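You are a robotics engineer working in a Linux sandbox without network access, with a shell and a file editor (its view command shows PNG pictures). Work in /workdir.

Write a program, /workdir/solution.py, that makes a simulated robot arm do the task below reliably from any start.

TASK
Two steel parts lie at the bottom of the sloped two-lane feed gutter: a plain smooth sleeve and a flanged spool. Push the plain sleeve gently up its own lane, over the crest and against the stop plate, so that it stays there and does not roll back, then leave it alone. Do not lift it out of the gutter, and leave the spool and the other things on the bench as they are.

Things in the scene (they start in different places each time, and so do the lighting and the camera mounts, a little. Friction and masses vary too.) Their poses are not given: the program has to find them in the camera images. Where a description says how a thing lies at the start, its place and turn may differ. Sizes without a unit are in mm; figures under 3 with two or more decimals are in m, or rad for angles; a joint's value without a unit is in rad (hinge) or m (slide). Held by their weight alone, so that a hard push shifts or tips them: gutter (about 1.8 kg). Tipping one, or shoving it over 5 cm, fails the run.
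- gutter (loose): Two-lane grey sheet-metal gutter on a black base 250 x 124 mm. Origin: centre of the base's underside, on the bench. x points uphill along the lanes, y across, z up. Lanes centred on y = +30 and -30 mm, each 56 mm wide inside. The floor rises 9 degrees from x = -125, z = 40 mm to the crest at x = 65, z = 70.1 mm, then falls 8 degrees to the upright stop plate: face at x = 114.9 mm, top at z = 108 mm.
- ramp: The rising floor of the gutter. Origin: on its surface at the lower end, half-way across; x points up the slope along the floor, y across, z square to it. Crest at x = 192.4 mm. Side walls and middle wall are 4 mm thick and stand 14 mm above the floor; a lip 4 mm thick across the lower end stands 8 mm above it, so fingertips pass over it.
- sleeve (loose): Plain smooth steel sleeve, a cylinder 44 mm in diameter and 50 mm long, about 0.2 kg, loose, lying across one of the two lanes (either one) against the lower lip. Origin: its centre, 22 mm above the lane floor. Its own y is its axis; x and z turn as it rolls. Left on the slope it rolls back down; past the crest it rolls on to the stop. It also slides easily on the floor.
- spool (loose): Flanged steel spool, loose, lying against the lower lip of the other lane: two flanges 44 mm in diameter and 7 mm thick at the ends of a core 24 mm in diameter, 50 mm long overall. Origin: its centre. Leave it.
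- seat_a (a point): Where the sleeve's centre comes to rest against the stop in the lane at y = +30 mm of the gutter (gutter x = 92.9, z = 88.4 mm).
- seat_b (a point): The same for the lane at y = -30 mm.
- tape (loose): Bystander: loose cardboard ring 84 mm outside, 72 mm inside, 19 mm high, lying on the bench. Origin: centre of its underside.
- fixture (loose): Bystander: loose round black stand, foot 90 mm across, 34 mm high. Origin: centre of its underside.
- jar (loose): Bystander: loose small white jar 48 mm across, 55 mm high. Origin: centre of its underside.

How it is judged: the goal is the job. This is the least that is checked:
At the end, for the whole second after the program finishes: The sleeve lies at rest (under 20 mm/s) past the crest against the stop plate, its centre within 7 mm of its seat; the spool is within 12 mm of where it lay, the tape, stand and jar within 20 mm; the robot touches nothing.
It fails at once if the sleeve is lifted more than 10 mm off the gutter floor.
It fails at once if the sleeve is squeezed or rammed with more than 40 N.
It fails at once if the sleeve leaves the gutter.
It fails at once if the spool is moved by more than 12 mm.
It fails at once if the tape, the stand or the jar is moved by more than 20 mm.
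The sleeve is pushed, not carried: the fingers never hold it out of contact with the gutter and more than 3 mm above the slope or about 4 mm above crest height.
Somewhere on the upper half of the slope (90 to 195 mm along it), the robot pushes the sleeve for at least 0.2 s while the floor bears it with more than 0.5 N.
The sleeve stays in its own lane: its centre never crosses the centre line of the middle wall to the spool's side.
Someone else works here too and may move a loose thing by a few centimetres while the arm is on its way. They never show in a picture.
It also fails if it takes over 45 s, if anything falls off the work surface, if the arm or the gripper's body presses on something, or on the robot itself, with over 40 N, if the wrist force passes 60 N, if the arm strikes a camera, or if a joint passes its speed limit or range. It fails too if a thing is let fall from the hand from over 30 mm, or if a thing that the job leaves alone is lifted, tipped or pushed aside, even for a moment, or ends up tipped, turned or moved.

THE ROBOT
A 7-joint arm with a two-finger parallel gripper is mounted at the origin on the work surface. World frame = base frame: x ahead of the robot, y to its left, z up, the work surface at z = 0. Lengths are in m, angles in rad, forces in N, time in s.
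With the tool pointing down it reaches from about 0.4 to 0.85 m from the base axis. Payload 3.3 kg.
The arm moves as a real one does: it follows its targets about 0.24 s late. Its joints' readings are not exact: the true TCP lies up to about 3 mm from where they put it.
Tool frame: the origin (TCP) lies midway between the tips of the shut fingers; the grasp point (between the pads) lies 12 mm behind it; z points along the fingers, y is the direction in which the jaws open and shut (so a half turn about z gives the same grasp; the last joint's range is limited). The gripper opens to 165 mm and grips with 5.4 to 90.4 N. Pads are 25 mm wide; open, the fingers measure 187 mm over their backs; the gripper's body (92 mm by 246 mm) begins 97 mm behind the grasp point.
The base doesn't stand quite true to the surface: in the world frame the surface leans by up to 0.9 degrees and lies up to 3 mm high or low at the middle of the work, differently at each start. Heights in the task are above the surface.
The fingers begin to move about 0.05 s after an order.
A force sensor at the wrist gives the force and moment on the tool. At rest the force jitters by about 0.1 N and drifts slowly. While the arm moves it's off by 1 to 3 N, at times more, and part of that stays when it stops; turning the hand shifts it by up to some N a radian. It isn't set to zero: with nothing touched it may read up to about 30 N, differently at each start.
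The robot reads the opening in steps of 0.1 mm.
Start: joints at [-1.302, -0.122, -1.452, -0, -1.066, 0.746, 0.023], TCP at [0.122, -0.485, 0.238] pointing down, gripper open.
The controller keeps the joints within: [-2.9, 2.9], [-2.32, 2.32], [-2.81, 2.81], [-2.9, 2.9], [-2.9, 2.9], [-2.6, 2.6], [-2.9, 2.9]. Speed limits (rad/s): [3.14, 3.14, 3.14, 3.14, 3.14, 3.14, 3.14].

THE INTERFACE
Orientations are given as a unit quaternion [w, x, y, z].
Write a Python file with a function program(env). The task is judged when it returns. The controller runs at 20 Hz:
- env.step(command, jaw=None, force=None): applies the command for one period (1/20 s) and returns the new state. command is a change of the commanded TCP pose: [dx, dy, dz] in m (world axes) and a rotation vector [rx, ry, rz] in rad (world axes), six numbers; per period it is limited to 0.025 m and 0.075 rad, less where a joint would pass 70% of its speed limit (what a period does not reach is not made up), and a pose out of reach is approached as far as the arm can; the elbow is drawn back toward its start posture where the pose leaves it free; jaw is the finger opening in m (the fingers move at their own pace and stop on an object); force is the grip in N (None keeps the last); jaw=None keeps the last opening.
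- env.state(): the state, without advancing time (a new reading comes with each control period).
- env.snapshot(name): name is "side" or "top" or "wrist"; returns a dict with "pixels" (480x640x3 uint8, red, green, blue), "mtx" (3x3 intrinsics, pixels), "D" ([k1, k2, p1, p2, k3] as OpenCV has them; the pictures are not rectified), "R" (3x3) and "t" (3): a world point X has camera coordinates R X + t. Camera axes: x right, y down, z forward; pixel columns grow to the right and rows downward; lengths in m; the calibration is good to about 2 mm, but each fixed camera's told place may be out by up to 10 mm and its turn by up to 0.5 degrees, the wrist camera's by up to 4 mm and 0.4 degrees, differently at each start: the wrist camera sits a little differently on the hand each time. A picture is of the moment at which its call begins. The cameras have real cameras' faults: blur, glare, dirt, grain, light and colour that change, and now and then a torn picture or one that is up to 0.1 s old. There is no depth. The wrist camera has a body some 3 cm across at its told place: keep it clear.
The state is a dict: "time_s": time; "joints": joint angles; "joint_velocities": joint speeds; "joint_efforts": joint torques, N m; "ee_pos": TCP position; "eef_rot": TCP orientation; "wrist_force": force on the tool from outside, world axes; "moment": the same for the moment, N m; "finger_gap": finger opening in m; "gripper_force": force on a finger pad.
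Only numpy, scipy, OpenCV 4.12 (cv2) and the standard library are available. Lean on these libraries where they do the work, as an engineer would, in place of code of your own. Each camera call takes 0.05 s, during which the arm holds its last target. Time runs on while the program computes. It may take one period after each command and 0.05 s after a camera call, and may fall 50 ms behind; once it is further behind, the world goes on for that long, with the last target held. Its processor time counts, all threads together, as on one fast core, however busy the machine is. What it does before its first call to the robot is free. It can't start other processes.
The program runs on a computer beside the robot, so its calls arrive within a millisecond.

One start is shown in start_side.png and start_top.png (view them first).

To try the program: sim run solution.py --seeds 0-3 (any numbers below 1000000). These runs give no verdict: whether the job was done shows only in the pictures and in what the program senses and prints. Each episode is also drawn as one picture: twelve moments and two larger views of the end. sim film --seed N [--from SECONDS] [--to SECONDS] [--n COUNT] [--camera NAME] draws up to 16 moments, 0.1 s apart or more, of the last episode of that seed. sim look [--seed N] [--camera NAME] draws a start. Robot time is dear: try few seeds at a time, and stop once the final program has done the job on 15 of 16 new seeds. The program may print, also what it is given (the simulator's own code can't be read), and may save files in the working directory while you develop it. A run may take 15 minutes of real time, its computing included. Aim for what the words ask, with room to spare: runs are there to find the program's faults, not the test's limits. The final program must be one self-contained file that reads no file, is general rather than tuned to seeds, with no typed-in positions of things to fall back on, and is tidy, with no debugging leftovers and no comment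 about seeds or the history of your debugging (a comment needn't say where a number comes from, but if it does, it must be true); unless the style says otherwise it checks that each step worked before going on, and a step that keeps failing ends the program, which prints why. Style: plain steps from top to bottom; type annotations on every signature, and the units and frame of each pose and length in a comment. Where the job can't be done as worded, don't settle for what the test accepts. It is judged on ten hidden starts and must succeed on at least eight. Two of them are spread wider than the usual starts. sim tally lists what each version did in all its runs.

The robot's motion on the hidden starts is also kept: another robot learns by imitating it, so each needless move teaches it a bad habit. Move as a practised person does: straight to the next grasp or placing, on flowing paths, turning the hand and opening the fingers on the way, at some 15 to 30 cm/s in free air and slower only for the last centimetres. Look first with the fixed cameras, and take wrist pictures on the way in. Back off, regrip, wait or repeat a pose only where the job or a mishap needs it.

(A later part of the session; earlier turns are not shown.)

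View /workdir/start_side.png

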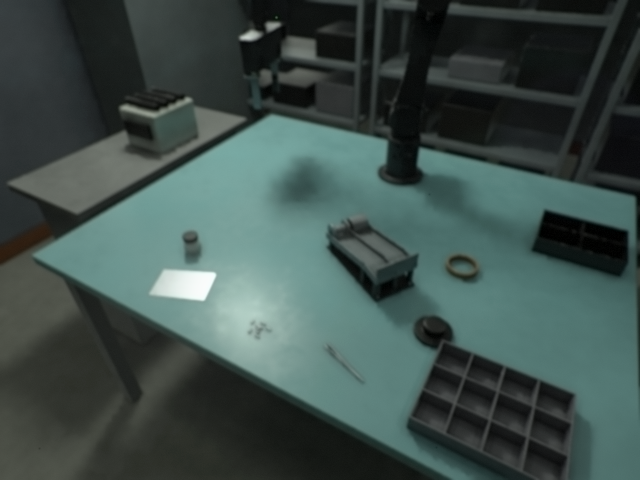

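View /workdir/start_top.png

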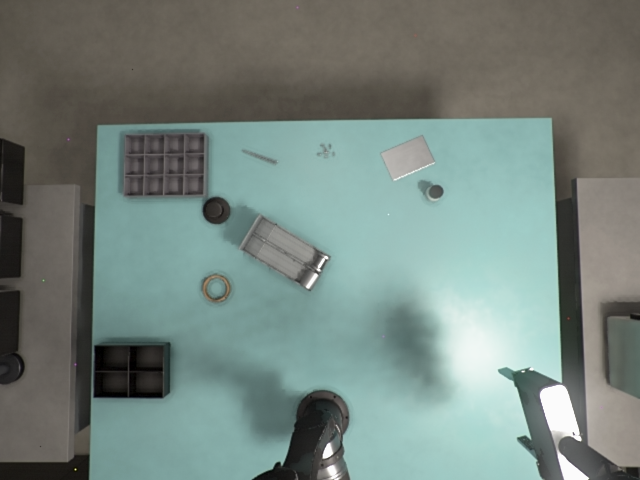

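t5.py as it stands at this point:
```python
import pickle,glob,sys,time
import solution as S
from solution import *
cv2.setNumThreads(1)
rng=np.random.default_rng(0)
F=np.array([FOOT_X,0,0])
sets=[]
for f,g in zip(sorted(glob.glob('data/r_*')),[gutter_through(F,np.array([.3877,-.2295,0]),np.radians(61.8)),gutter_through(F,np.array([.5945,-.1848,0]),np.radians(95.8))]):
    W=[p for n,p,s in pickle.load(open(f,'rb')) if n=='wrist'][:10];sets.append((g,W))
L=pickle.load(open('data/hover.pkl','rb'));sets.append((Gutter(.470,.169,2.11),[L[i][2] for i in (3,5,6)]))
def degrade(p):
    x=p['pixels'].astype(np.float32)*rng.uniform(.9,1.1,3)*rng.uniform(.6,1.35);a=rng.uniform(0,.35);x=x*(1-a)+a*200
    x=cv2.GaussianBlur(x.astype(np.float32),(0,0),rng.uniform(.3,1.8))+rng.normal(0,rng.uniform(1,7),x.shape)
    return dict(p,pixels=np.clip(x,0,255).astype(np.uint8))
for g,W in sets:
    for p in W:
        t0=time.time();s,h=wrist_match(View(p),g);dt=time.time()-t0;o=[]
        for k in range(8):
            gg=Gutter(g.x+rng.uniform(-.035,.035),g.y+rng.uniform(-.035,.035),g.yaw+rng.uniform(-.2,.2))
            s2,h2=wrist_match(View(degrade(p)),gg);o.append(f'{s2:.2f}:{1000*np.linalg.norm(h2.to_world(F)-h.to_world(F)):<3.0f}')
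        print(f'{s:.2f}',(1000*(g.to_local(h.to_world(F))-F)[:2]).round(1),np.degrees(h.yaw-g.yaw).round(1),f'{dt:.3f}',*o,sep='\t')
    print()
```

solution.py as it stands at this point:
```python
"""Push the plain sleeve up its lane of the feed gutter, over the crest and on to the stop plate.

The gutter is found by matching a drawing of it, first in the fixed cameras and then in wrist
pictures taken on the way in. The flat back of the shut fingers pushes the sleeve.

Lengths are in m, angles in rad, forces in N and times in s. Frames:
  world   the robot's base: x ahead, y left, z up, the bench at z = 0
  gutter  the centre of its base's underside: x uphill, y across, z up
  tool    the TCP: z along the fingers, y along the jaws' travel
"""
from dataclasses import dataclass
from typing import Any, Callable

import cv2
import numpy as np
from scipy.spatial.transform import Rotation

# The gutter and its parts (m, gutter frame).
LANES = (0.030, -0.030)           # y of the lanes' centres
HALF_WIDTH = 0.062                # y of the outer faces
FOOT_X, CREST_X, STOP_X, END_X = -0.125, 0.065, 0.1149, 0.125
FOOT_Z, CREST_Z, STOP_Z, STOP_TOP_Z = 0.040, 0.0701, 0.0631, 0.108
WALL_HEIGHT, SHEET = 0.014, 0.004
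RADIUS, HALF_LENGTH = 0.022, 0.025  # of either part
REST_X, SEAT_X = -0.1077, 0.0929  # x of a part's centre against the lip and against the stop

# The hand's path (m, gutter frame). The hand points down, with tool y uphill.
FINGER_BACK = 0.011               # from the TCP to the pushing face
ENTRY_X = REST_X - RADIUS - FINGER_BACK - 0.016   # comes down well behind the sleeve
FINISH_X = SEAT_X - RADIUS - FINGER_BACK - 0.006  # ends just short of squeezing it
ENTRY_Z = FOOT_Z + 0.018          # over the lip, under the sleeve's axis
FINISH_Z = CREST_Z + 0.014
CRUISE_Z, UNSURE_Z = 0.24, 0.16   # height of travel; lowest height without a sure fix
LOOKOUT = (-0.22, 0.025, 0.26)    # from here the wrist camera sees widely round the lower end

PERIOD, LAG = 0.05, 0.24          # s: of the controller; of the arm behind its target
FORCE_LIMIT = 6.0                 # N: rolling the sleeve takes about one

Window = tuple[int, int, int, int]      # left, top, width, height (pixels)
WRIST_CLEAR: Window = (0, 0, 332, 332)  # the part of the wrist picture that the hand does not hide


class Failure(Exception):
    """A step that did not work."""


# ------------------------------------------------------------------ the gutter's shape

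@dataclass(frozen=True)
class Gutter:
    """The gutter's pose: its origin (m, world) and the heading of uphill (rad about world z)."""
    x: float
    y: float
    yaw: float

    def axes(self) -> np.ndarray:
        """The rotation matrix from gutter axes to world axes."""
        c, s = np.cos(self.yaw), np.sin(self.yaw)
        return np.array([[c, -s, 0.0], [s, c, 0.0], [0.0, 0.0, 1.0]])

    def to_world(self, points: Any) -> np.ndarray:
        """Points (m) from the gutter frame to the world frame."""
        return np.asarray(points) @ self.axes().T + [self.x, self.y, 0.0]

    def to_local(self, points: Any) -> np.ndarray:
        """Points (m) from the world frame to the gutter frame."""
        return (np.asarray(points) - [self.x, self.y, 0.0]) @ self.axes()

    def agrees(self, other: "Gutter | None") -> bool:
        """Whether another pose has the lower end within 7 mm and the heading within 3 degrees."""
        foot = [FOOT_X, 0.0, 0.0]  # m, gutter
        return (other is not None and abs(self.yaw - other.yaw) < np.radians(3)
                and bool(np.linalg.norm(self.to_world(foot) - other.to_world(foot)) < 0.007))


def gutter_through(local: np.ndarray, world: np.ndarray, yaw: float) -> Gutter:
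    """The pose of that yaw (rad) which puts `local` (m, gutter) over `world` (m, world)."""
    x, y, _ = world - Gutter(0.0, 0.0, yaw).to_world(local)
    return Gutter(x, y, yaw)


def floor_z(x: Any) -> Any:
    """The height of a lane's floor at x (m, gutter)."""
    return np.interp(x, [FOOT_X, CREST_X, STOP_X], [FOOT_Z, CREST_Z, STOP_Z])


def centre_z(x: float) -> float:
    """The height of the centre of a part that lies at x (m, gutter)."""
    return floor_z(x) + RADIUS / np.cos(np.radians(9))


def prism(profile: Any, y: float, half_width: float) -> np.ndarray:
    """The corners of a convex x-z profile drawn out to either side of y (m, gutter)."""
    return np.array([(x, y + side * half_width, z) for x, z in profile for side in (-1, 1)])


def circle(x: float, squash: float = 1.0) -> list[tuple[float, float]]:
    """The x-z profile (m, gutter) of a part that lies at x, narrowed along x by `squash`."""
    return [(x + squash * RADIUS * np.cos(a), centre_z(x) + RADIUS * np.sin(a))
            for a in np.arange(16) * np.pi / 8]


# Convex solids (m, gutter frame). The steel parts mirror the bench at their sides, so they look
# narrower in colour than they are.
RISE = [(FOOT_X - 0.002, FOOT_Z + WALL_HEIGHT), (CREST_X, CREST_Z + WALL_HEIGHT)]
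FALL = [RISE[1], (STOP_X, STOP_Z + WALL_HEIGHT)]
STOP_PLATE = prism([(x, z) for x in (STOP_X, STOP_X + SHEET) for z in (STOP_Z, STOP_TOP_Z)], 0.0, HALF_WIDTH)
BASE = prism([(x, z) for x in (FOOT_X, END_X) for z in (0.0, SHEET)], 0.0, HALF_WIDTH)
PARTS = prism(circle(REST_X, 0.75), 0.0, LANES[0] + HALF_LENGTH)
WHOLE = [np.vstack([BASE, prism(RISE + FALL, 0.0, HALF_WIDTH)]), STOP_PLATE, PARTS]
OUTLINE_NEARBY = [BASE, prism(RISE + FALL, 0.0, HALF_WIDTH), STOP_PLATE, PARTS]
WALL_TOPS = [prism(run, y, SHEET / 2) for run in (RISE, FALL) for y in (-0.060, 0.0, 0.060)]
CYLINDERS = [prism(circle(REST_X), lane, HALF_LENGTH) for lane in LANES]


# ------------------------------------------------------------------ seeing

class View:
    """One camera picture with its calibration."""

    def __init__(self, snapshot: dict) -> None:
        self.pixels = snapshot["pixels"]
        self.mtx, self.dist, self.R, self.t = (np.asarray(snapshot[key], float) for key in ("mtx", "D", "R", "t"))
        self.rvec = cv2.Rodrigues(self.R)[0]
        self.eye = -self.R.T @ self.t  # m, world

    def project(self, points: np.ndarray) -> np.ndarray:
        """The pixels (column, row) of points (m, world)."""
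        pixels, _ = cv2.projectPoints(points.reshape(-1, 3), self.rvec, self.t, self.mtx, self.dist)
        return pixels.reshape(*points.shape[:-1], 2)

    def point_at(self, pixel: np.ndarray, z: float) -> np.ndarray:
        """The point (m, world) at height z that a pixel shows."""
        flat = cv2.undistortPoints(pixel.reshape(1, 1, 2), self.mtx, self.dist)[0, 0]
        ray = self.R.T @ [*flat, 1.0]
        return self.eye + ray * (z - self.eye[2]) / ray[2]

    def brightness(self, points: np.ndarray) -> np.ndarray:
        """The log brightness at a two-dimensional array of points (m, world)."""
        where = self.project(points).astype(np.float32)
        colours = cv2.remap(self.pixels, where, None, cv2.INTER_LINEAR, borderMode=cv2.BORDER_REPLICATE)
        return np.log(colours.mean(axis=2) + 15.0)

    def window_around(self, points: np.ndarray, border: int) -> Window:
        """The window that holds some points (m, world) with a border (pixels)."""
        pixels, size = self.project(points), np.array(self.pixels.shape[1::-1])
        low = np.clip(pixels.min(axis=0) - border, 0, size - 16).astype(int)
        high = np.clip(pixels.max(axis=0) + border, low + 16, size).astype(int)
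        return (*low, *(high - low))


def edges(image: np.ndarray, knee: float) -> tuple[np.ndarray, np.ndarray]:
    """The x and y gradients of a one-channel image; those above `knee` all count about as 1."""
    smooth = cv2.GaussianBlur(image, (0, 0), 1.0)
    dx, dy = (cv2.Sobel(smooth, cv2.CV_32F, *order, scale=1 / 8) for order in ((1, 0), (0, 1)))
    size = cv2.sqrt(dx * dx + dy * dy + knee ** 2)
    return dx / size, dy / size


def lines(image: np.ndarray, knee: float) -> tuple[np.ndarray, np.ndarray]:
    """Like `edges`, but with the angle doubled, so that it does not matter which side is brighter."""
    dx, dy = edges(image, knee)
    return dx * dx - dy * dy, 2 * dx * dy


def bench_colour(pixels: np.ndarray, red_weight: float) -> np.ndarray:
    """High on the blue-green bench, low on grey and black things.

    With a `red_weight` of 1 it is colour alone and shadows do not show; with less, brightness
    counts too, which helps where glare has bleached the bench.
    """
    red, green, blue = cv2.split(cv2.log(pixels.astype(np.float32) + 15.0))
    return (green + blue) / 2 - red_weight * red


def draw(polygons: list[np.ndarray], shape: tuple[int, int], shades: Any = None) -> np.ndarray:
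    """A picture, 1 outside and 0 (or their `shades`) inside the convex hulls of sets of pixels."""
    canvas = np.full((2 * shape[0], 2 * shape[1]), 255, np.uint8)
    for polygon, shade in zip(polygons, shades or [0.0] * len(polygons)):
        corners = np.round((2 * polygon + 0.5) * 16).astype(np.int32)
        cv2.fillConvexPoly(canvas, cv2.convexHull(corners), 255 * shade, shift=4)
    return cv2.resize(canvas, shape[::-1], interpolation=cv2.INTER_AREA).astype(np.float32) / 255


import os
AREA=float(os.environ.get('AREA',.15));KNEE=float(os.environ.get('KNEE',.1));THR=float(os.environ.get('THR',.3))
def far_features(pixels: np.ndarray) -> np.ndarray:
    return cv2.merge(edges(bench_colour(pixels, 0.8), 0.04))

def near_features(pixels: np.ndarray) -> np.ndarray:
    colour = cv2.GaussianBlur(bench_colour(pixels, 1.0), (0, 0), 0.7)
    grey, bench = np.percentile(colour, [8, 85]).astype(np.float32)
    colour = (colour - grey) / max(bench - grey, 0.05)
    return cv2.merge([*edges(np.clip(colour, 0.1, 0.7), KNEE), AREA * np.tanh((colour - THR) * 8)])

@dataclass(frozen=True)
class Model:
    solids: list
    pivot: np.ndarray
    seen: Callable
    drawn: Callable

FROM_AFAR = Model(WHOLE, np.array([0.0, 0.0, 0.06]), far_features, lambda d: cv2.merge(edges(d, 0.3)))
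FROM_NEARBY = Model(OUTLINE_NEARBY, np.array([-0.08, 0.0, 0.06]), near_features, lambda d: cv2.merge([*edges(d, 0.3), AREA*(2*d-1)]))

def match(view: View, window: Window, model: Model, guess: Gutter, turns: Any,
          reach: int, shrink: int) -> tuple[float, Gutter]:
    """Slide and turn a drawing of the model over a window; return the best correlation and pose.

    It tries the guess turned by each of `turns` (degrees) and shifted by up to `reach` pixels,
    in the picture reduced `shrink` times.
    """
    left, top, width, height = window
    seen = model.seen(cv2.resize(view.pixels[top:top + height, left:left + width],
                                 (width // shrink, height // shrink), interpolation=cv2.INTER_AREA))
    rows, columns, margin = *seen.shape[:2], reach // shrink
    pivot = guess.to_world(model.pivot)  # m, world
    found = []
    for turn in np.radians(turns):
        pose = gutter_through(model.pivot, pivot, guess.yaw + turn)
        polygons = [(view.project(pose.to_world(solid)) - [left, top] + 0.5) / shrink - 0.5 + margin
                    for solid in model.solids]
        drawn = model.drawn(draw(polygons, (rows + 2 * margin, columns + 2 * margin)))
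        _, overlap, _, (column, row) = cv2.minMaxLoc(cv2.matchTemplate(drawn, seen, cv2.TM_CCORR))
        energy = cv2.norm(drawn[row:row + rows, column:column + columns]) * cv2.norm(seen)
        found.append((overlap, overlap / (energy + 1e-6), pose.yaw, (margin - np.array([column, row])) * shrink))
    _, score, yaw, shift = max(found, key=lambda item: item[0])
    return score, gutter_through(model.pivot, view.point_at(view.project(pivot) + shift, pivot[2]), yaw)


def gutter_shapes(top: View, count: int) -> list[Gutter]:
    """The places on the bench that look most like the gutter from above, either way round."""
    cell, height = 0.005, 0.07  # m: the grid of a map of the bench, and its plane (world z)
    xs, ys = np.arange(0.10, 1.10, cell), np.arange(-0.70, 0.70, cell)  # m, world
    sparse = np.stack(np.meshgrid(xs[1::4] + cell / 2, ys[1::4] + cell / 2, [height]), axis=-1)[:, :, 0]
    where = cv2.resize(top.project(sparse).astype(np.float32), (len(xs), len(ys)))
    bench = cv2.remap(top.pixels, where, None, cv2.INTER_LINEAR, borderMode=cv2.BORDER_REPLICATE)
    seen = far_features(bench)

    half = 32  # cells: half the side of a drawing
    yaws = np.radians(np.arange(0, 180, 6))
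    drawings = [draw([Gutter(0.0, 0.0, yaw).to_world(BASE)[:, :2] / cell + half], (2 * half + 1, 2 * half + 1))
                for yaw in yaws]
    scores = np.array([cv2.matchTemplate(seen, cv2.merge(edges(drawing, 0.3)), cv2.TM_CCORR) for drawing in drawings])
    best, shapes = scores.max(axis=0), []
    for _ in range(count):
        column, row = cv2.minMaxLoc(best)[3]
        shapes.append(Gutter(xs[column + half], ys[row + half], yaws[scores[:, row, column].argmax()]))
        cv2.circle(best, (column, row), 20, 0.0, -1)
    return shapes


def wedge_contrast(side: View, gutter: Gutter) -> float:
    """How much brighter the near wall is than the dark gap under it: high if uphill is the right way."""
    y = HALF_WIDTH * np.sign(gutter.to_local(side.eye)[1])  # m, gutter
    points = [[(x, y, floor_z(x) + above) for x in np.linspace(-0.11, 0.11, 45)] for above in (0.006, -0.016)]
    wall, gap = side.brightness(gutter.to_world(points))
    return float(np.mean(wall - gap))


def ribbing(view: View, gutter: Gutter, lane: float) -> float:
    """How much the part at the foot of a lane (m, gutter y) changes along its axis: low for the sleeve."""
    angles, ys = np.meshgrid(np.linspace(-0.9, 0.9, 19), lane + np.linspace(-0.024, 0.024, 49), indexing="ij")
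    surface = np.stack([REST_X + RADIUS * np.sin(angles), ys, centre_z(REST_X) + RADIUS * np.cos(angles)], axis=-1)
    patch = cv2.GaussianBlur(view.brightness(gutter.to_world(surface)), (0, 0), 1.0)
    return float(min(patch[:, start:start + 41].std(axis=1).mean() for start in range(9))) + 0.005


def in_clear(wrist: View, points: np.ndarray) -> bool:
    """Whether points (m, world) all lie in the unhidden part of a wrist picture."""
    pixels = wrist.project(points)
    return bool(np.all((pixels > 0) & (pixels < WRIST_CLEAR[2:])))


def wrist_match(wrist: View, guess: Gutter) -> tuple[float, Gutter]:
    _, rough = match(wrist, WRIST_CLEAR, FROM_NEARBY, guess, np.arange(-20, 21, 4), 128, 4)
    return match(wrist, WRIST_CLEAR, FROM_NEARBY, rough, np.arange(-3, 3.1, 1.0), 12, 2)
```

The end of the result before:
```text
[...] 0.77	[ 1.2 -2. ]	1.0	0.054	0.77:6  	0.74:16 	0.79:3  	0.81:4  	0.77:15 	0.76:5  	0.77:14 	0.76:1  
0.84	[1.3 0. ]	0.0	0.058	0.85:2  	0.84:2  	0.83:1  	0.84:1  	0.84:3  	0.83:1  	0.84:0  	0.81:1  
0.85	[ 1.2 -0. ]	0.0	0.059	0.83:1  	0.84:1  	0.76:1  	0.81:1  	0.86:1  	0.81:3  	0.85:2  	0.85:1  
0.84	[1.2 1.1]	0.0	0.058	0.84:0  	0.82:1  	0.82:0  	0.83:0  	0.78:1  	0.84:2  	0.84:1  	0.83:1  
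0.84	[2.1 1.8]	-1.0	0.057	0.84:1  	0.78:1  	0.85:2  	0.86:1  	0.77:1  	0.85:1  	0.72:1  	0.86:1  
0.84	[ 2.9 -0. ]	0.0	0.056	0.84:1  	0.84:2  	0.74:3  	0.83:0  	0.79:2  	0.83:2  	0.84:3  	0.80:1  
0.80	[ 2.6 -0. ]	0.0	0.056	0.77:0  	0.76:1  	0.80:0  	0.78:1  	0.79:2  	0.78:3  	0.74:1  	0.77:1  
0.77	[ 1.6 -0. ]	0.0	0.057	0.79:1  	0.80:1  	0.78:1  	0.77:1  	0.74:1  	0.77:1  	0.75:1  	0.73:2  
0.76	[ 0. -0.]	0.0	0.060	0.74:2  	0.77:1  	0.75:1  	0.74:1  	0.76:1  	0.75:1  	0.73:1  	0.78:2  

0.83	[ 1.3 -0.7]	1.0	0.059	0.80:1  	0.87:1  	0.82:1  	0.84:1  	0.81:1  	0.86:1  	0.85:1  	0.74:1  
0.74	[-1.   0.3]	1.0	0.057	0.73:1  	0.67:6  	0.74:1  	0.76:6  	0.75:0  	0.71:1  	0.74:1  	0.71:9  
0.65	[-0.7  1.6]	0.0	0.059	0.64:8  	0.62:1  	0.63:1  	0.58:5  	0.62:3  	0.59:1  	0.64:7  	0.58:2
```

```bash
cd /workdir; python - <<'E'
s=open('solution.py').read()
a=s.index("OUTLINE_NEARBY =");b=s.index("# ------------------------------------------------------------------ seeing")
s=s[:a]+'''import os
SQ=float(os.environ.get('SQ',.6));SH=float(os.environ.get('SH',.6))
TRAY = [prism(run + [(x, z - WALL_HEIGHT - SHEET) for x, z in run], 0.0, HALF_WIDTH) for run in (RISE, FALL)]
OUTLINE_NEARBY = [BASE, *TRAY, prism(RISE, 0.0, HALF_WIDTH), prism(FALL, 0.0, HALF_WIDTH), STOP_PLATE,
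   prism([p for p in circle(REST_X) if p[0] <= REST_X], 0.0, 0.055), prism(circle(REST_X, SQ), 0.0, 0.055)]
SHADES = [0, 1, 1, 0, 0, 0, SH, 0]


'''+s[b:]
s=s.replace("draw(polygons, (rows + 2 * margin, columns + 2 * margin))","draw(polygons, (rows + 2 * margin, columns + 2 * margin), SHADES if model is FROM_NEARBY else None)")
open('solution.py','w').write(s)
E
AREA=0.15 python t5.py
```

```text
0.81	[-1.3 -0.6]	1.0	0.061	0.67:1  	0.79:1  	0.80:1  	0.78:0  	0.73:1  	0.77:0  	0.76:0  	0.75:1  
0.81	[-1.3 -0.7]	1.0	0.058	0.76:1  	0.75:1  	0.82:1  	0.74:1  	0.76:1  	0.81:0  	0.80:1  	0.80:0  
0.83	[-0.  0.]	0.0	0.062	0.80:0  	0.75:0  	0.76:1  	0.80:1  	0.72:0  	0.73:0  	0.76:0  	0.77:1  
0.79	[1.3 1.3]	0.0	0.058	0.78:2  	0.68:2  	0.79:1  	0.74:1  	0.77:2  	0.78:2  	0.66:0  	0.80:2  
0.82	[-5.9 -0.8]	1.0	0.057	0.77:2  	0.80:4  	0.73:1  	0.79:1  	0.60:2  	0.64:1  	0.79:1  	0.80:2  
0.84	[-4.3  0. ]	0.0	0.058	0.82:1  	0.85:0  	0.81:1  	0.74:1  	0.85:0  	0.83:1  	0.83:1  	0.79:0  
0.87	[-3.9  1.1]	0.0	0.058	0.83:2  	0.87:1  	0.84:1  	0.85:1  	0.80:1  	0.82:2  	0.83:1  	0.73:2  
0.88	[-2.7  1. ]	0.0	0.060	0.79:1  	0.56:5  	0.79:3  	0.76:4  	0.74:2  	0.85:2  	0.84:3  	0.74:1  
0.88	[-3.4  0.9]	0.0	0.061	0.87:1  	0.67:5  	0.76:1  	0.82:0  	0.84:2  	0.87:1  	0.81:1  	0.84:1  
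0.88	[-4.   0.9]	0.0	0.063	0.82:1  	0.61:6  	0.63:5  	0.86:0  	0.57:6  	0.60:5  	0.75:3  	0.84:1  

0.81	[1.2 0.8]	-1.0	0.058	0.81:1  	0.80:1  	0.73:1  	0.78:2  	0.80:2  	0.80:1  	0.79:1  	0.81:2  
0.78	[1.3 0.8]	-1.0	0.064	0.77:1  	0.72:2  	0.80:1  	0.80:2  	0.76:1  	0.75:0  	0.75:1  	0.77:1  
0.84	[2.5 0. ]	0.0	0.060	0.83:0  	0.83:0  	0.84:1  	0.84:0  	0.82:1  	0.84:1  	0.83:1  	0.82:1  
0.85	[ 1.2 -0. ]	0.0	0.059	0.85:1  	0.84:1  	0.78:1  	0.81:1  	0.86:1  	0.82:2  	0.83:8  	0.85:1  
0.84	[1.2 1.9]	-1.0	0.063	0.84:1  	0.83:1  	0.83:0  	0.84:0  	0.79:1  	0.83:1  	0.82:8  	0.82:0  
0.85	[-4.1  0. ]	0.0	0.063	0.82:1  	0.74:4  	0.81:1  	0.86:2  	0.68:4  	0.83:1  	0.70:5  	0.83:1  
0.90	[-3.8  0. ]	0.0	0.063	0.87:0  	0.85:1  	0.77:1  	0.87:0  	0.84:1  	0.83:0  	0.87:3  	0.85:0  
0.90	[-3.5  0. ]	0.0	0.065	0.83:1  	0.82:1  	0.89:0  	0.85:1  	0.89:1  	0.86:3  	0.54:8  	0.87:1  
0.90	[-4.1  0. ]	0.0	0.065	0.89:1  	0.89:2  	0.52:20 	0.86:7  	0.82:1  	0.87:1  	0.86:1  	0.82:2  
0.89	[-4.7  0. ]	0.0	0.063	0.84:1  	0.87:1  	0.86:1  	0.86:1  	0.88:1  	0.88:0  	0.51:14 	0.88:0  

0.83	[-5.2  1.2]	0.0	0.068	0.81:3  	0.88:2  	0.82:1  	0.84:1  	0.81:3  	0.86:2  	0.85:1  	0.74:2  
0.86	[-5.2 -0.2]	0.0	0.063	0.84:1  	0.79:1  	0.89:1  	0.84:1  	0.83:2  	0.84:1  	0.88:1  	0.58:9  
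0.83	[-2.2 -0.1]	0.0	0.061	0.81:1  	0.85:2  	0.77:84 	0.64:5  	0.85:1  	0.81:1  	0.49:12 	0.52:8
```

```bash
cd /workdir; cat > solution.py <<'E'
"""Push the plain sleeve up its lane of the feed gutter, over the crest and on to the stop plate.

The gutter is found by matching a drawing of it, first in the fixed cameras and then in wrist
pictures taken on the way in. The flat back of the shut fingers pushes the sleeve.
The steps are in `program`, at the end.

Lengths are in m, angles in rad, forces in N and times in s unless noted. Frames:
  world   the robot's base: x ahead, y left, z up, the bench at z = 0
  gutter  the centre of its base's underside: x uphill, y across, z up
  tool    the TCP: z along the fingers, y along the jaws' travel
"""
from dataclasses import dataclass
from typing import Any, Callable

import cv2
import numpy as np
from scipy.spatial.transform import Rotation

# The gutter and its parts (m, gutter frame).
LANES = (0.030, -0.030)             # y of the lanes' centres
HALF_WIDTH = 0.062                  # y of the outer faces
FOOT_X, CREST_X, STOP_X, END_X = -0.125, 0.065, 0.1149, 0.125
FOOT_Z, CREST_Z, STOP_Z, STOP_TOP_Z = 0.040, 0.0701, 0.0631, 0.108
WALL_HEIGHT, SHEET = 0.014, 0.004
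RADIUS, HALF_LENGTH = 0.022, 0.025  # of either part
REST_X, SEAT_X = -0.1077, 0.0929    # x of a part's centre against the lip and against the stop

# The TCP's path (m, gutter frame). The hand points down, with tool y uphill.
FINGER_BACK = 0.011                               # from the TCP to the pushing face
ENTRY_X = REST_X - RADIUS - FINGER_BACK - 0.016   # it comes down well behind the sleeve
FINISH_X = SEAT_X - RADIUS - FINGER_BACK - 0.006  # and ends just short of squeezing it
ENTRY_Z = FOOT_Z + 0.018                          # over the lip, under the sleeve's axis
FINISH_Z = CREST_Z + 0.014
CRUISE_Z = 0.24
CLEAR_Z = 0.16                                    # well above everything on the bench
LOOKOUT = (-0.22, 0.025, 0.26)                    # gives a wide view round the lower end

PERIOD, LAG = 0.05, 0.24            # s: of the controller; of the arm behind its target
FORCE_LIMIT = 6.0                   # N: rolling the sleeve takes less than 1

Window = tuple[int, int, int, int]      # left, top, width, height (pixels)
WRIST_CLEAR: Window = (0, 0, 330, 330)  # the part of the wrist picture that the hand does not hide


class Failure(Exception):
    """A step that did not work."""


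# ------------------------------------------------------------------ the gutter's shape

@dataclass(frozen=True)
class Gutter:
    """The gutter's pose: its origin (m, world) and the heading of uphill (rad about world z)."""
    x: float
    y: float
    yaw: float

    def axes(self) -> np.ndarray:
        """The rotation matrix from gutter axes to world axes."""
        c, s = np.cos(self.yaw), np.sin(self.yaw)
        return np.array([[c, -s, 0.0], [s, c, 0.0], [0.0, 0.0, 1.0]])

    def to_world(self, points: Any) -> np.ndarray:
        """Points (m) from the gutter frame to the world frame."""
        return np.asarray(points) @ self.axes().T + [self.x, self.y, 0.0]

    def to_local(self, points: Any) -> np.ndarray:
        """Points (m) from the world frame to the gutter frame."""
        return (np.asarray(points) - [self.x, self.y, 0.0]) @ self.axes()

    def hand_attitude(self) -> Rotation:
        """The rotation from tool axes to world axes for the push."""
        return Rotation.from_matrix(self.axes() @ [[0, 1, 0], [1, 0, 0], [0, 0, -1]])

    def agrees(self, other: "Gutter | None") -> bool:
        """Whether another pose has the lower end within 8 mm and the heading within 3 degrees."""
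        foot = [FOOT_X, 0.0, 0.0]  # m, gutter
        return (other is not None and abs(self.yaw - other.yaw) < np.radians(3)
                and bool(np.linalg.norm(self.to_world(foot) - other.to_world(foot)) < 0.008))


def gutter_through(local: np.ndarray, world: np.ndarray, yaw: float) -> Gutter:
    """The pose of that yaw (rad) which puts `local` (m, gutter) over `world` (m, world)."""
    x, y, _ = world - Gutter(0.0, 0.0, yaw).to_world(local)
    return Gutter(x, y, yaw)


def floor_z(x: float) -> float:
    """The height of a lane's floor at x (m, gutter)."""
    return float(np.interp(x, [FOOT_X, CREST_X, STOP_X], [FOOT_Z, CREST_Z, STOP_Z]))


def centre_z(x: float) -> float:
    """The height of the centre of a part that lies at x (m, gutter)."""
    return floor_z(x) + RADIUS / np.cos(np.radians(9))


def prism(profile: list[tuple[float, float]], half_width: float = HALF_WIDTH) -> np.ndarray:
    """The corners of a convex x-z profile drawn out across the gutter (m, gutter)."""
    return np.array([(x, y, z) for x, z in profile for y in (-half_width, half_width)])


def both_parts(squash: float) -> np.ndarray:
    """The two parts at rest as one cylinder (m, gutter), narrowed along x by the factor `squash`."""
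    return prism([(REST_X + squash * RADIUS * np.cos(a), centre_z(REST_X) + RADIUS * np.sin(a))
                  for a in np.arange(16) * np.pi / 8], LANES[0] + HALF_LENGTH)


# Profiles of the walls' tops and convex solids (m, gutter frame).
RISE = [(FOOT_X - 0.002, FOOT_Z + WALL_HEIGHT), (CREST_X, CREST_Z + WALL_HEIGHT)]
FALL = [(CREST_X, CREST_Z + WALL_HEIGHT), (STOP_X, STOP_Z + WALL_HEIGHT)]
BASE = prism([(x, z) for x in (FOOT_X, END_X) for z in (0.0, SHEET)])
STOP_PLATE = prism([(x, z) for x in (STOP_X, STOP_X + SHEET) for z in (STOP_Z, STOP_TOP_Z)])
BODY = np.vstack([BASE, prism(RISE + FALL)])
FLANKS = [prism(run + [(x, z - WALL_HEIGHT - SHEET) for x, z in run]) for run in (RISE, FALL)]


# ------------------------------------------------------------------ pictures

class View:
    """One camera picture with its calibration."""

    def __init__(self, snapshot: dict) -> None:
        self.pixels = snapshot["pixels"]
        self.mtx, self.dist, self.R, self.t = (np.asarray(snapshot[key], float) for key in ("mtx", "D", "R", "t"))
        self.rvec = cv2.Rodrigues(self.R)[0]
        self.eye = -self.R.T @ self.t  # m, world

    def project(self, points: np.ndarray) -> np.ndarray:
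        """The pixels (column, row) of points (m, world)."""
        pixels, _ = cv2.projectPoints(points.reshape(-1, 3), self.rvec, self.t, self.mtx, self.dist)
        return pixels.reshape(*points.shape[:-1], 2)

    def point_at(self, pixel: np.ndarray, z: float) -> np.ndarray:
        """The point (m, world) at height z that a pixel shows."""
        flat = cv2.undistortPoints(pixel.reshape(1, 1, 2), self.mtx, self.dist)[0, 0]
        ray = self.R.T @ [*flat, 1.0]
        return self.eye + ray * (z - self.eye[2]) / ray[2]

    def colours(self, points: np.ndarray) -> np.ndarray:
        """The colours at a two-dimensional array of points (m, world)."""
        where = self.project(points).astype(np.float32)
        return cv2.remap(self.pixels, where, None, cv2.INTER_LINEAR, borderMode=cv2.BORDER_REPLICATE)

    def brightness(self, points: np.ndarray) -> np.ndarray:
        """The log brightness at a two-dimensional array of points (m, world)."""
        return np.log(self.colours(points).mean(axis=2, dtype=np.float32) + 15.0)

    def window_around(self, points: np.ndarray, border: int) -> Window:
        """The window that holds some points (m, world) with a border (pixels)."""
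        pixels, size = self.project(points), np.array(self.pixels.shape[1::-1])
        low = np.clip(pixels.min(axis=0) - border, 0, size - 16).astype(int)
        high = np.clip(pixels.max(axis=0) + border, low + 16, size).astype(int)
        return (*low, *(high - low))


def in_clear(wrist: View, points: np.ndarray) -> bool:
    """Whether points (m, world) all lie in the unhidden part of a wrist picture."""
    pixels = wrist.project(points)
    return bool(np.all((pixels > 0) & (pixels < WRIST_CLEAR[2:])))


def edges(image: np.ndarray, knee: float) -> list[np.ndarray]:
    """The x and y gradients of a one-channel image; those above `knee` all count about as 1."""
    smooth = cv2.GaussianBlur(image, (0, 0), 1.0)
    dx, dy = (cv2.Sobel(smooth, cv2.CV_32F, *order, scale=1 / 8) for order in ((1, 0), (0, 1)))
    size = cv2.sqrt(dx * dx + dy * dy + knee ** 2)
    return [dx / size, dy / size]


def bench_colour(pixels: np.ndarray, red_weight: float) -> np.ndarray:
    """High on the blue-green bench, low on grey things. With a weight under 1, brightness counts too."""
    red, green, blue = cv2.split(cv2.log(pixels.astype(np.float32) + 15.0))
    return (green + blue) / 2 - red_weight * red


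def far_features(pixels: np.ndarray) -> np.ndarray:
    """Edges against the bench in a fixed camera; brightness helps where glare has bleached it."""
    return cv2.merge(edges(bench_colour(pixels, 0.8), 0.04))


def near_features(pixels: np.ndarray) -> np.ndarray:
    """Edges and area of the bench in the wrist camera, by colour alone so that shadows do not show."""
    colour = cv2.GaussianBlur(bench_colour(pixels, 1.0), (0, 0), 0.7)
    grey, bench = np.percentile(colour, [8, 85]).astype(np.float32)
    colour = (colour - grey) / max(bench - grey, 0.05)
    return cv2.merge([*edges(np.clip(colour, 0.1, 0.7), 0.1), 0.15 * np.tanh(8 * (colour - 0.3))])


def drawn_features(shapes: list[tuple[np.ndarray, float]], size: tuple[int, int], channels: int) -> np.ndarray:
    """The same features for a drawing of convex shapes, each (pixels, shade: 0 grey, 1 bench)."""
    canvas = np.full((2 * size[1], 2 * size[0]), 255, np.uint8)
    for pixels, shade in shapes:
        corners = np.round((2 * pixels + 0.5) * 16).astype(np.int32)
        cv2.fillConvexPoly(canvas, cv2.convexHull(corners), 255 * shade, shift=4)
    drawing = cv2.resize(canvas, size, interpolation=cv2.INTER_AREA).astype(np.float32) / 255
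    return cv2.merge([*edges(drawing, 0.3), 0.15 * (2 * drawing - 1)][:channels])


# ------------------------------------------------------------------ finding the gutter and the sleeve

@dataclass(frozen=True)
class Model:
    """How the gutter looks to a camera."""
    solids: list[tuple[np.ndarray, float]]  # corners (m, gutter) and shade, in the order of drawing
    pivot: np.ndarray                       # the middle of what is in view (m, gutter)
    features: Callable[[np.ndarray], np.ndarray]


FROM_AFAR = Model([(BODY, 0.0), (STOP_PLATE, 0.0), (both_parts(0.75), 0.0)], np.array([0.0, 0.0, 0.06]), far_features)
# Upright metal faces and the parts' sides mirror the bench and take its colour.
FROM_NEARBY = Model([(BASE, 0.0), (FLANKS[0], 1.0), (FLANKS[1], 1.0), (prism(RISE), 0.0), (prism(FALL), 0.0),
                     (STOP_PLATE, 0.0), (both_parts(1.0)[8:26], 0.6), (both_parts(0.6), 0.0)],
                    np.array([-0.08, 0.0, 0.06]), near_features)


def match(view: View, window: Window, model: Model, guess: Gutter, turns: range,
          reach: int, shrink: int) -> tuple[float, Gutter]:
    """Slide and turn a drawing of the model over a window; return the best correlation and pose.

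    It tries the guess turned by each of `turns` (degrees) and shifted by up to `reach` pixels,
    in the picture reduced `shrink` times.
    """
    left, top, width, height = window
    columns, rows, margin = width // shrink, height // shrink, reach // shrink
    seen = model.features(cv2.resize(view.pixels[top:top + height, left:left + width], (columns, rows),
                                     interpolation=cv2.INTER_AREA))
    pivot = guess.to_world(model.pivot)  # m, world
    found = []
    for turn in np.radians(turns):
        pose = gutter_through(model.pivot, pivot, guess.yaw + turn)
        shapes = [((view.project(pose.to_world(solid)) - [left, top] + 0.5) / shrink - 0.5 + margin, shade)
                  for solid, shade in model.solids]
        drawn = drawn_features(shapes, (columns + 2 * margin, rows + 2 * margin), seen.shape[2])
        _, overlap, _, (column, row) = cv2.minMaxLoc(cv2.matchTemplate(drawn, seen, cv2.TM_CCORR))
        energy = cv2.norm(drawn[row:row + rows, column:column + columns]) * cv2.norm(seen)
        found.append((overlap, overlap / (energy + 1e-6), pose.yaw, (margin - np.array([column, row])) * shrink))
    _, score, yaw, shift = max(found, key=lambda item: item[0])
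    return score, gutter_through(model.pivot, view.point_at(view.project(pivot) + shift, pivot[2]), yaw)


def gutter_shapes(top: View, count: int) -> list[Gutter]:
    """The places on the bench that look most like the gutter from above, either way round."""
    cell, height = 0.005, 0.07  # m: the grid of a map of the bench, and its plane (world z)
    xs, ys = np.arange(0.10, 1.10, cell), np.arange(-0.70, 0.70, cell)  # m, world
    seen = far_features(top.colours(np.stack(np.meshgrid(xs, ys, [height]), axis=-1)[:, :, 0]))

    half = 32  # cells: half the side of a drawing
    yaws = np.radians(np.arange(0, 180, 6))
    drawings = [drawn_features([(Gutter(0.0, 0.0, yaw).to_world(BASE)[:, :2] / cell + half, 0.0)],
                               (2 * half + 1, 2 * half + 1), seen.shape[2]) for yaw in yaws]
    scores = np.array([cv2.matchTemplate(seen, drawing, cv2.TM_CCORR) for drawing in drawings])
    best, shapes = scores.max(axis=0), []
    for _ in range(count):
        column, row = cv2.minMaxLoc(best)[3]
        shapes.append(Gutter(xs[column + half], ys[row + half], yaws[scores[:, row, column].argmax()]))
        cv2.circle(best, (column, row), 20, 0.0, -1)
    return shapes


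def wedge_contrast(side: View, gutter: Gutter) -> float:
    """How much brighter the near wall is than the dark gap under it: high if uphill is the right way."""
    y = HALF_WIDTH * np.sign(gutter.to_local(side.eye)[1])  # m, gutter
    points = [[(x, y, floor_z(x) + above) for x in np.linspace(-0.11, 0.11, 45)] for above in (0.006, -0.016)]
    wall, gap = side.brightness(gutter.to_world(points))
    return float(np.mean(wall - gap))


def ribbing(view: View, gutter: Gutter, lane: float) -> float:
    """How much the part at the foot of a lane (m, gutter y) changes along its axis: low for the sleeve."""
    angles, ys = np.meshgrid(np.linspace(-0.9, 0.9, 19), lane + np.linspace(-0.024, 0.024, 49), indexing="ij")
    surface = np.stack([REST_X + RADIUS * np.sin(angles), ys, centre_z(REST_X) + RADIUS * np.cos(angles)], axis=-1)
    patch = cv2.GaussianBlur(view.brightness(gutter.to_world(surface)), (0, 0), 1.0)
    return float(min(patch[:, start:start + 41].std(axis=1).mean() for start in range(9))) + 0.005


def lane_vote(view: View, gutter: Gutter) -> float:
    """Positive if the sleeve seems to lie in the lane at +y, negative if in the lane at -y."""
    return float(np.log(ribbing(view, gutter, LANES[1]) / ribbing(view, gutter, LANES[0])))


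def sleeve_patch(wrist: View, gutter: Gutter, x: float, lane: float, extra: int) -> np.ndarray:
    """The fine pattern of a sleeve at (x, lane) (m, gutter), in 1 mm cells, with `extra` cells around."""
    along, across = np.meshgrid(np.arange(-20 - extra, 21 + extra), np.arange(-27 - extra, 28 + extra))
    plane = np.stack([x + along / 1000, lane + across / 1000, np.full(along.shape, centre_z(x) + 0.018)], axis=-1)
    patch = wrist.brightness(gutter.to_world(plane))
    return cv2.GaussianBlur(patch, (0, 0), 1.0) - cv2.GaussianBlur(patch, (0, 0), 6.0)


class Sighting:
    """What is known of the gutter and the sleeve, kept up to date from wrist pictures."""

    def __init__(self, gutter: Gutter, votes: float) -> None:
        self.gutter = gutter
        self.votes = votes                            # the sum of lane_vote
        self.fixes: list[Gutter | None] = []          # one for each wrist picture
        self.sleeve_looks: list[np.ndarray] = []      # sleeve_patch of the sleeve at rest

    @property
    def lane(self) -> float:
        """The y of the sleeve's lane (m, gutter)."""
        return LANES[0] if self.votes > 0 else LANES[1]

    @property
    def sure(self) -> bool:
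        """Whether two of the last three pictures bear out the pose."""
        return sum(map(self.gutter.agrees, self.fixes[-3:])) >= 2

    def update(self, wrist: View) -> None:
        """Take in a wrist picture. The pose only changes when two recent pictures agree."""
        _, fix = match(wrist, WRIST_CLEAR, FROM_NEARBY, self.gutter, range(-21, 22, 3), 132, 6)
        score, fix = match(wrist, WRIST_CLEAR, FROM_NEARBY, fix, range(-3, 4), 12, 2)
        corners = fix.to_world([[(x, lane, centre_z(REST_X)) for x in (FOOT_X, FOOT_X + 0.05)] for lane in LANES])
        if score < 0.55 or not any(in_clear(wrist, pair) for pair in corners):
            self.fixes.append(None)
            return
        self.fixes.append(fix)
        if any(map(fix.agrees, self.fixes[-3:-1])):
            self.gutter = Gutter(*np.mean([(f.x, f.y, f.yaw) for f in self.fixes[-8:] if fix.agrees(f)], axis=0))
            if in_clear(wrist, fix.to_world([(REST_X, y, centre_z(REST_X) + RADIUS) for y in (-0.05, 0.05)])):
                self.votes += lane_vote(wrist, fix)
            self.sleeve_looks.append(sleeve_patch(wrist, fix, REST_X, self.lane, 0))

    def seat_likeness(self, wrist: View) -> float:
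        """The best correlation of the sleeve's looks with what lies within 8 mm of its seat."""
        seat = sleeve_patch(wrist, self.gutter, SEAT_X, self.lane, 8)
        return max(cv2.matchTemplate(seat, look, cv2.TM_CCOEFF_NORMED).max() for look in self.sleeve_looks[-6:])


# ------------------------------------------------------------------ moving

def limited(vector: np.ndarray, size: float) -> np.ndarray:
    """The vector, shortened to `size` if it is longer."""
    return vector * min(1.0, size / max(np.linalg.norm(vector), 1e-9))


class Arm:
    """Steers the commanded TCP pose with limited speed and acceleration, so that its paths flow."""

    def __init__(self, env: Any) -> None:
        self.env = env
        self.state = env.state()
        self.target = np.array(self.state["ee_pos"])  # m, world
        self.attitude = Rotation.from_quat(self.state["eef_rot"], scalar_first=True)  # tool to world
        self.velocity, self.spin = np.zeros(3), np.zeros(3)  # m/s and rad/s, world
        self.droop = np.zeros(3)                      # m, world: of the TCP from its command
        self.times, self.commands = [self.state["time_s"]], [self.target]
        self.free_force = np.array(self.state["wrist_force"])  # N, world: the reading with no load

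    def steer(self, aim: np.ndarray, attitude: Rotation, speed: float) -> None:
        """Move for one period toward `aim` (m, world) at up to `speed` (m/s), with the fingers shut."""
        now = self.env.state()["time_s"]
        dt = float(np.clip(now - self.times[-1], PERIOD, 2 * PERIOD))  # makes up for a picture's time
        self.velocity += limited(limited((aim - self.target) / 0.1, speed) - self.velocity, 0.8 * dt)
        self.spin += limited(limited(4 * (attitude * self.attitude.inv()).as_rotvec(), 1.1) - self.spin, 4 * dt)
        move, turn = limited(self.velocity * dt, 0.024), limited(self.spin * dt, 0.074)
        self.times.append(now)
        self.commands.append(self.commands[-1] + move)
        self.attitude = Rotation.from_rotvec(turn) * self.attitude
        self.state = self.env.step([*move, *turn], jaw=0.0)

        if np.linalg.norm(self.velocity) < 0.15:
            due = [np.interp(self.state["time_s"] - LAG, self.times, axis) for axis in np.transpose(self.commands)]
            self.droop = limited(self.droop + 0.1 * (self.state["ee_pos"] - due - self.droop), 0.005)
        self.target = self.commands[-1] + self.droop

    def go_to(self, aim: np.ndarray, attitude: Rotation, speed: float, within: float) -> None:
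        """Steer until the command is `within` (m) of `aim` (m, world)."""
        for _ in range(120):
            if np.linalg.norm(aim - self.target) < within:
                return
            self.steer(aim, attitude, speed)
        raise Failure("the arm does not get to its goal")

    def is_pressing(self) -> bool:
        """Whether the fingers press on something; if not, the sensor's zero follows its drift."""
        load = self.state["wrist_force"] - self.free_force  # N, world
        if np.linalg.norm(load) > FORCE_LIMIT:
            return True
        self.free_force += 0.05 * load
        return False


def lane_point(sighting: Sighting, x: float) -> np.ndarray:
    """The TCP's place (m, world) on the line of the push at x (m, gutter)."""
    z = np.interp(x, [FOOT_X - FINGER_BACK, FINISH_X], [ENTRY_Z, FINISH_Z])
    return sighting.gutter.to_world([x, sighting.lane, z])


def rise(arm: Arm) -> None:
    """Lift the fingers straight up, clear of everything on the bench."""
    arm.velocity = np.zeros(3)
    arm.go_to(np.array([*arm.target[:2], max(CLEAR_Z, arm.target[2])]), arm.attitude, 0.15, 0.02)


# ------------------------------------------------------------------ the steps

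def look(env: Any) -> Sighting:
    """Find the gutter, its uphill end and the sleeve's lane with the fixed cameras."""
    for _ in range(3):
        top, side = View(env.snapshot("top")), View(env.snapshot("side"))
        found = []
        for shape in gutter_shapes(top, 2):
            for guess in (shape, Gutter(shape.x, shape.y, shape.yaw + np.pi)):
                window = top.window_around(guess.to_world(BODY), 10)
                top_score, gutter = match(top, window, FROM_AFAR, guess, range(-4, 5, 2), 4, 1)
                window = side.window_around(gutter.to_world(BODY), 22)
                side_score, in_side = match(side, window, FROM_AFAR, gutter, range(1), 14, 1)
                vote = lane_vote(top, gutter)
                evidence = 5 * (top_score + side_score) + wedge_contrast(side, in_side) + 0.7 * min(abs(vote), 1.0)
                if top_score > 0.5:
                    found.append((evidence, Sighting(gutter, vote)))
        if found:
            return max(found, key=lambda item: item[0])[1]
    raise Failure("the fixed cameras do not show the gutter")


def come_down_behind_sleeve(arm: Arm, sighting: Sighting) -> None:
    """Fly to the lower end and curve down behind the sleeve, correcting the aim from wrist pictures."""
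    doubts = 0  # pictures in a row, taken near the goal, that left the pose unsure
    for tick in range(220):
        entry = lane_point(sighting, ENTRY_X)          # m, world
        distance = np.linalg.norm(entry - arm.target)  # m
        if distance < 0.006 and sighting.sure:
            return

        # The aim lies over the entry and sinks as the hand nears it, which rounds the descent.
        aim = entry + [0.0, 0.0, 2 * np.linalg.norm((entry - arm.target)[:2])]
        aim[2] = np.clip(aim[2], ENTRY_Z if sighting.sure else CLEAR_Z, CRUISE_Z)
        if doubts > 3:
            aim = sighting.gutter.to_world(LOOKOUT)
        arm.steer(aim, sighting.gutter.hand_attitude(), min(0.27, np.sqrt(0.035 ** 2 + 0.25 * distance)))
        if arm.is_pressing() and arm.state["ee_pos"][2] < CLEAR_Z:
            raise Failure("the fingers met something on the way down")

        away = np.linalg.norm((entry - arm.state["ee_pos"])[:2])  # m
        if tick % 3 == 0 and away < 0.17:
            sighting.update(View(arm.env.snapshot("wrist")))
            doubts = 0 if sighting.sure else doubts + (away < 0.10)
        if doubts > 16:
            break
    raise Failure("the wrist camera does not confirm where the gutter is")


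def push(arm: Arm, sighting: Sighting) -> None:
    """Roll the sleeve up its lane and over the crest, slowly at the first touch and at the top."""
    attitude = sighting.gutter.hand_attitude()
    for _ in range(160):
        x = sighting.gutter.to_local(arm.target)[0]  # m, gutter
        if x > FINISH_X - 0.002:
            return
        speed = np.interp(x, [ENTRY_X + 0.025, ENTRY_X + 0.05, FINISH_X - 0.055, FINISH_X - 0.025],
                          [0.04, 0.09, 0.09, 0.04])  # m/s
        arm.steer(lane_point(sighting, min(x + 0.012, FINISH_X)), attitude, speed)
        if arm.is_pressing():
            if x > FINISH_X - 0.012:  # the sleeve has met the stop
                return
            break

    # Let the sleeve down to the lip; left on the slope it would run back and could jump out.
    arm.velocity = np.zeros(3)
    arm.go_to(lane_point(sighting, ENTRY_X), attitude, 0.06, 0.003)
    raise Failure("the push was blocked")


def withdraw_and_check(arm: Arm, sighting: Sighting) -> None:
    """Lift the fingers away from the sleeve and see that it lies against the stop plate."""
    clear = sighting.gutter.to_world([FINISH_X - 0.015, sighting.lane, CLEAR_Z])  # m, world
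    attitude = sighting.gutter.hand_attitude()
    arm.go_to(clear, attitude, 0.16, 0.003)
    for _ in range(4):
        for _ in range(3):
            arm.steer(clear, attitude, 0.16)
        if sighting.seat_likeness(View(arm.env.snapshot("wrist"))) > 0.5:
            return
    raise Failure("the sleeve is not seen against the stop plate")


def program(env: Any) -> None:
    """Do the job; after a mishap, go back out of the cameras' way and start again."""
    arm = Arm(env)
    home, home_attitude = arm.target, arm.attitude  # m, world; tool to world
    for attempt in range(3):
        try:
            if attempt > 0:
                arm.go_to(home, home_attitude, 0.27, 0.01)
            sighting = look(env)
            come_down_behind_sleeve(arm, sighting)
            push(arm, sighting)
            withdraw_and_check(arm, sighting)
            print("The sleeve lies against the stop plate.")
            return
        except Failure as failure:
            print(f"Attempt {attempt + 1} failed: {failure}.")
            rise(arm)
        if arm.state["time_s"] > 22.0:
            break
    print("Giving up.")
E
python t5.py 2>&1 | tail -1; sed -i 's/^def degrade/def wrist_match(w,g):\n    _,f=match(w,WRIST_CLEAR,FROM_NEARBY,g,range(-21,22,3),132,6);return match(w,WRIST_CLEAR,FROM_NEARBY,f,range(-3,4),12,2)\ndef degrade/' t5.py; python t5.py
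cat > t7.py <<'E'
import pickle,glob,time
from solution import *
cv2.setNumThreads(1)
class E:
    def __init__(s,d):s.d=d
    def snapshot(s,n):return s.d[n]
for f in sorted(glob.glob('data/p_*'))+['data/hover.pkl']:
    d=pickle.load(open(f,'rb'))
    if isinstance(d,list): d={'top':d[0][2],'side':d[1][2]}
    t=time.time();s=look(E(d));print(round(np.degrees(s.gutter.yaw)),round(s.votes,2),round(time.time()-t,2),end=' | ')
print()
for f in sorted(glob.glob('data/r_*')):
    L=pickle.load(open(f,'rb'));s=look(E({'top':L[0][1],'side':L[1][1]}));W=[View(p) for n,p,_ in L if n=='wrist']
    for w in W[:9]:s.update(w)
    print(s.votes,s.sure,[f'{s.seat_likeness(w):.2f}' for w in W[9:]]);s.votes*=-1;print([f'{s.seat_likeness(w):.2f}' for w in W[9:]])
E
python t7.py
```

```text
NameError: name 'wrist_match' is not defined
0.81	[-1.3 -0.6]	1.0	0.071	0.67:0  	0.79:1  	0.80:1  	0.78:0  	0.73:1  	0.77:0  	0.76:0  	0.74:0  
0.81	[-1.3 -0.7]	1.0	0.059	0.76:1  	0.75:1  	0.82:1  	0.74:1  	0.76:1  	0.81:0  	0.80:1  	0.80:2  
0.82	[-0.  0.]	0.0	0.055	0.78:0  	0.75:0  	0.68:17 	0.73:17 	0.63:17 	0.63:16 	0.68:17 	0.76:1  
0.80	[1.3 1.3]	0.0	0.055	0.78:2  	0.69:2  	0.79:1  	0.75:2  	0.76:2  	0.79:2  	0.67:0  	0.80:0  
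0.83	[-4.7  1.2]	0.0	0.053	0.77:0  	0.81:2  	0.74:1  	0.79:2  	0.62:1  	0.64:2  	0.80:1  	0.80:0  
0.84	[-4.3  0. ]	0.0	0.055	0.82:1  	0.80:3  	0.83:1  	0.74:1  	0.85:0  	0.81:1  	0.84:0  	0.79:0  
0.87	[-3.9  1.1]	0.0	0.054	0.67:8  	0.87:0  	0.85:1  	0.85:1  	0.80:1  	0.82:2  	0.83:1  	0.73:2  
0.88	[-3.6  1. ]	0.0	0.055	0.80:2  	0.56:5  	0.68:4  	0.78:3  	0.75:3  	0.85:1  	0.83:2  	0.75:1  
0.88	[-3.4  0.9]	0.0	0.054	0.86:0  	0.81:3  	0.76:1  	0.82:0  	0.84:1  	0.87:1  	0.81:1  	0.57:6  
0.87	[-4.8  0.9]	0.0	0.053	0.83:1  	0.72:2  	0.63:4  	0.87:0  	0.64:4  	0.85:1  	0.63:4  	0.86:1  

0.80	[1.2 0.8]	-1.0	0.054	0.81:1  	0.80:1  	0.72:1  	0.78:1  	0.80:2  	0.80:1  	0.79:1  	0.81:2  
0.77	[1.3 0.8]	-1.0	0.055	0.77:1  	0.72:2  	0.79:1  	0.80:3  	0.76:1  	0.75:0  	0.77:1  	0.77:1  
0.84	[2.5 0. ]	0.0	0.062	0.83:0  	0.83:0  	0.84:1  	0.83:0  	0.83:1  	0.84:2  	0.83:0  	0.82:1  
0.85	[ 1.2 -0. ]	0.0	0.054	0.84:1  	0.84:0  	0.78:1  	0.81:1  	0.86:1  	0.82:0  	0.84:1  	0.85:2  
0.84	[1.2 1.9]	-1.0	0.054	0.84:1  	0.84:1  	0.83:0  	0.83:0  	0.78:1  	0.83:2  	0.82:8  	0.81:2  
0.81	[-5.2  0. ]	0.0	0.054	0.80:1  	0.74:5  	0.82:0  	0.86:1  	0.73:3  	0.82:1  	0.71:6  	0.82:4  
0.89	[-3.8  0. ]	0.0	0.056	0.89:0  	0.85:1  	0.77:1  	0.88:0  	0.84:1  	0.84:0  	0.87:3  	0.85:0  
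0.90	[-3.5  0. ]	0.0	0.055	0.83:1  	0.81:1  	0.88:0  	0.85:1  	0.89:1  	0.86:3  	0.71:2  	0.86:1  
0.90	[-4.1  0. ]	0.0	0.054	0.88:1  	0.88:2  	0.53:16 	0.85:1  	0.81:3  	0.86:1  	0.86:1  	0.79:1  
0.87	[-4.7  0. ]	0.0	0.053	0.84:2  	0.87:2  	0.86:1  	0.86:1  	0.87:1  	0.88:0  	0.57:8  	0.88:0  

0.83	[-5.2  1.2]	0.0	0.054	0.80:3  	0.87:2  	0.81:7  	0.83:1  	0.81:3  	0.83:19 	0.85:2  	0.74:2  
0.86	[-5.2 -0.2]	0.0	0.052	0.85:1  	0.78:0  	0.89:1  	0.83:0  	0.85:1  	0.84:1  	0.89:1  	0.59:9  
0.83	[-1.5 -0. ]	0.0	0.055	0.78:1  	0.84:2  	0.79:87 	0.51:7  	0.85:2  	0.81:2  	0.62:2  	0.68:8  

96 -0.93 0.15 | 76 0.56 0.16 | 62 -0.89 0.14 | 60 -1.03 0.14 | 82 1.01 0.15 | 72 -1.15 0.14 | 108 1.07 0.14 | 110 1.11 0.14 | 66 -1.16 0.14 | 68 -0.8 0.14 | 58 0.94 0.14 | 74 -0.63 0.14 | 120 -1.1 0.14 | 
-2.781216379262013 True ['0.17', '0.18', '0.20', '0.20', '0.19', '0.39', '0.85', '0.90', '0.89', '0.89', '0.89']
['0.23', '0.28', '0.37', '0.26', '0.31', '0.28', '0.32', '0.16', '0.18', '0.20', '0.20']
-4.221496998536573 True ['0.25', '0.28', '0.34', '0.35', '0.43', '0.59', '0.57', '0.69', '0.69', '0.69', '0.69']
['0.19', '0.25', '0.23', '0.27', '0.32', '0.33', '0.34', '0.26', '0.20', '0.15', '0.15']
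```

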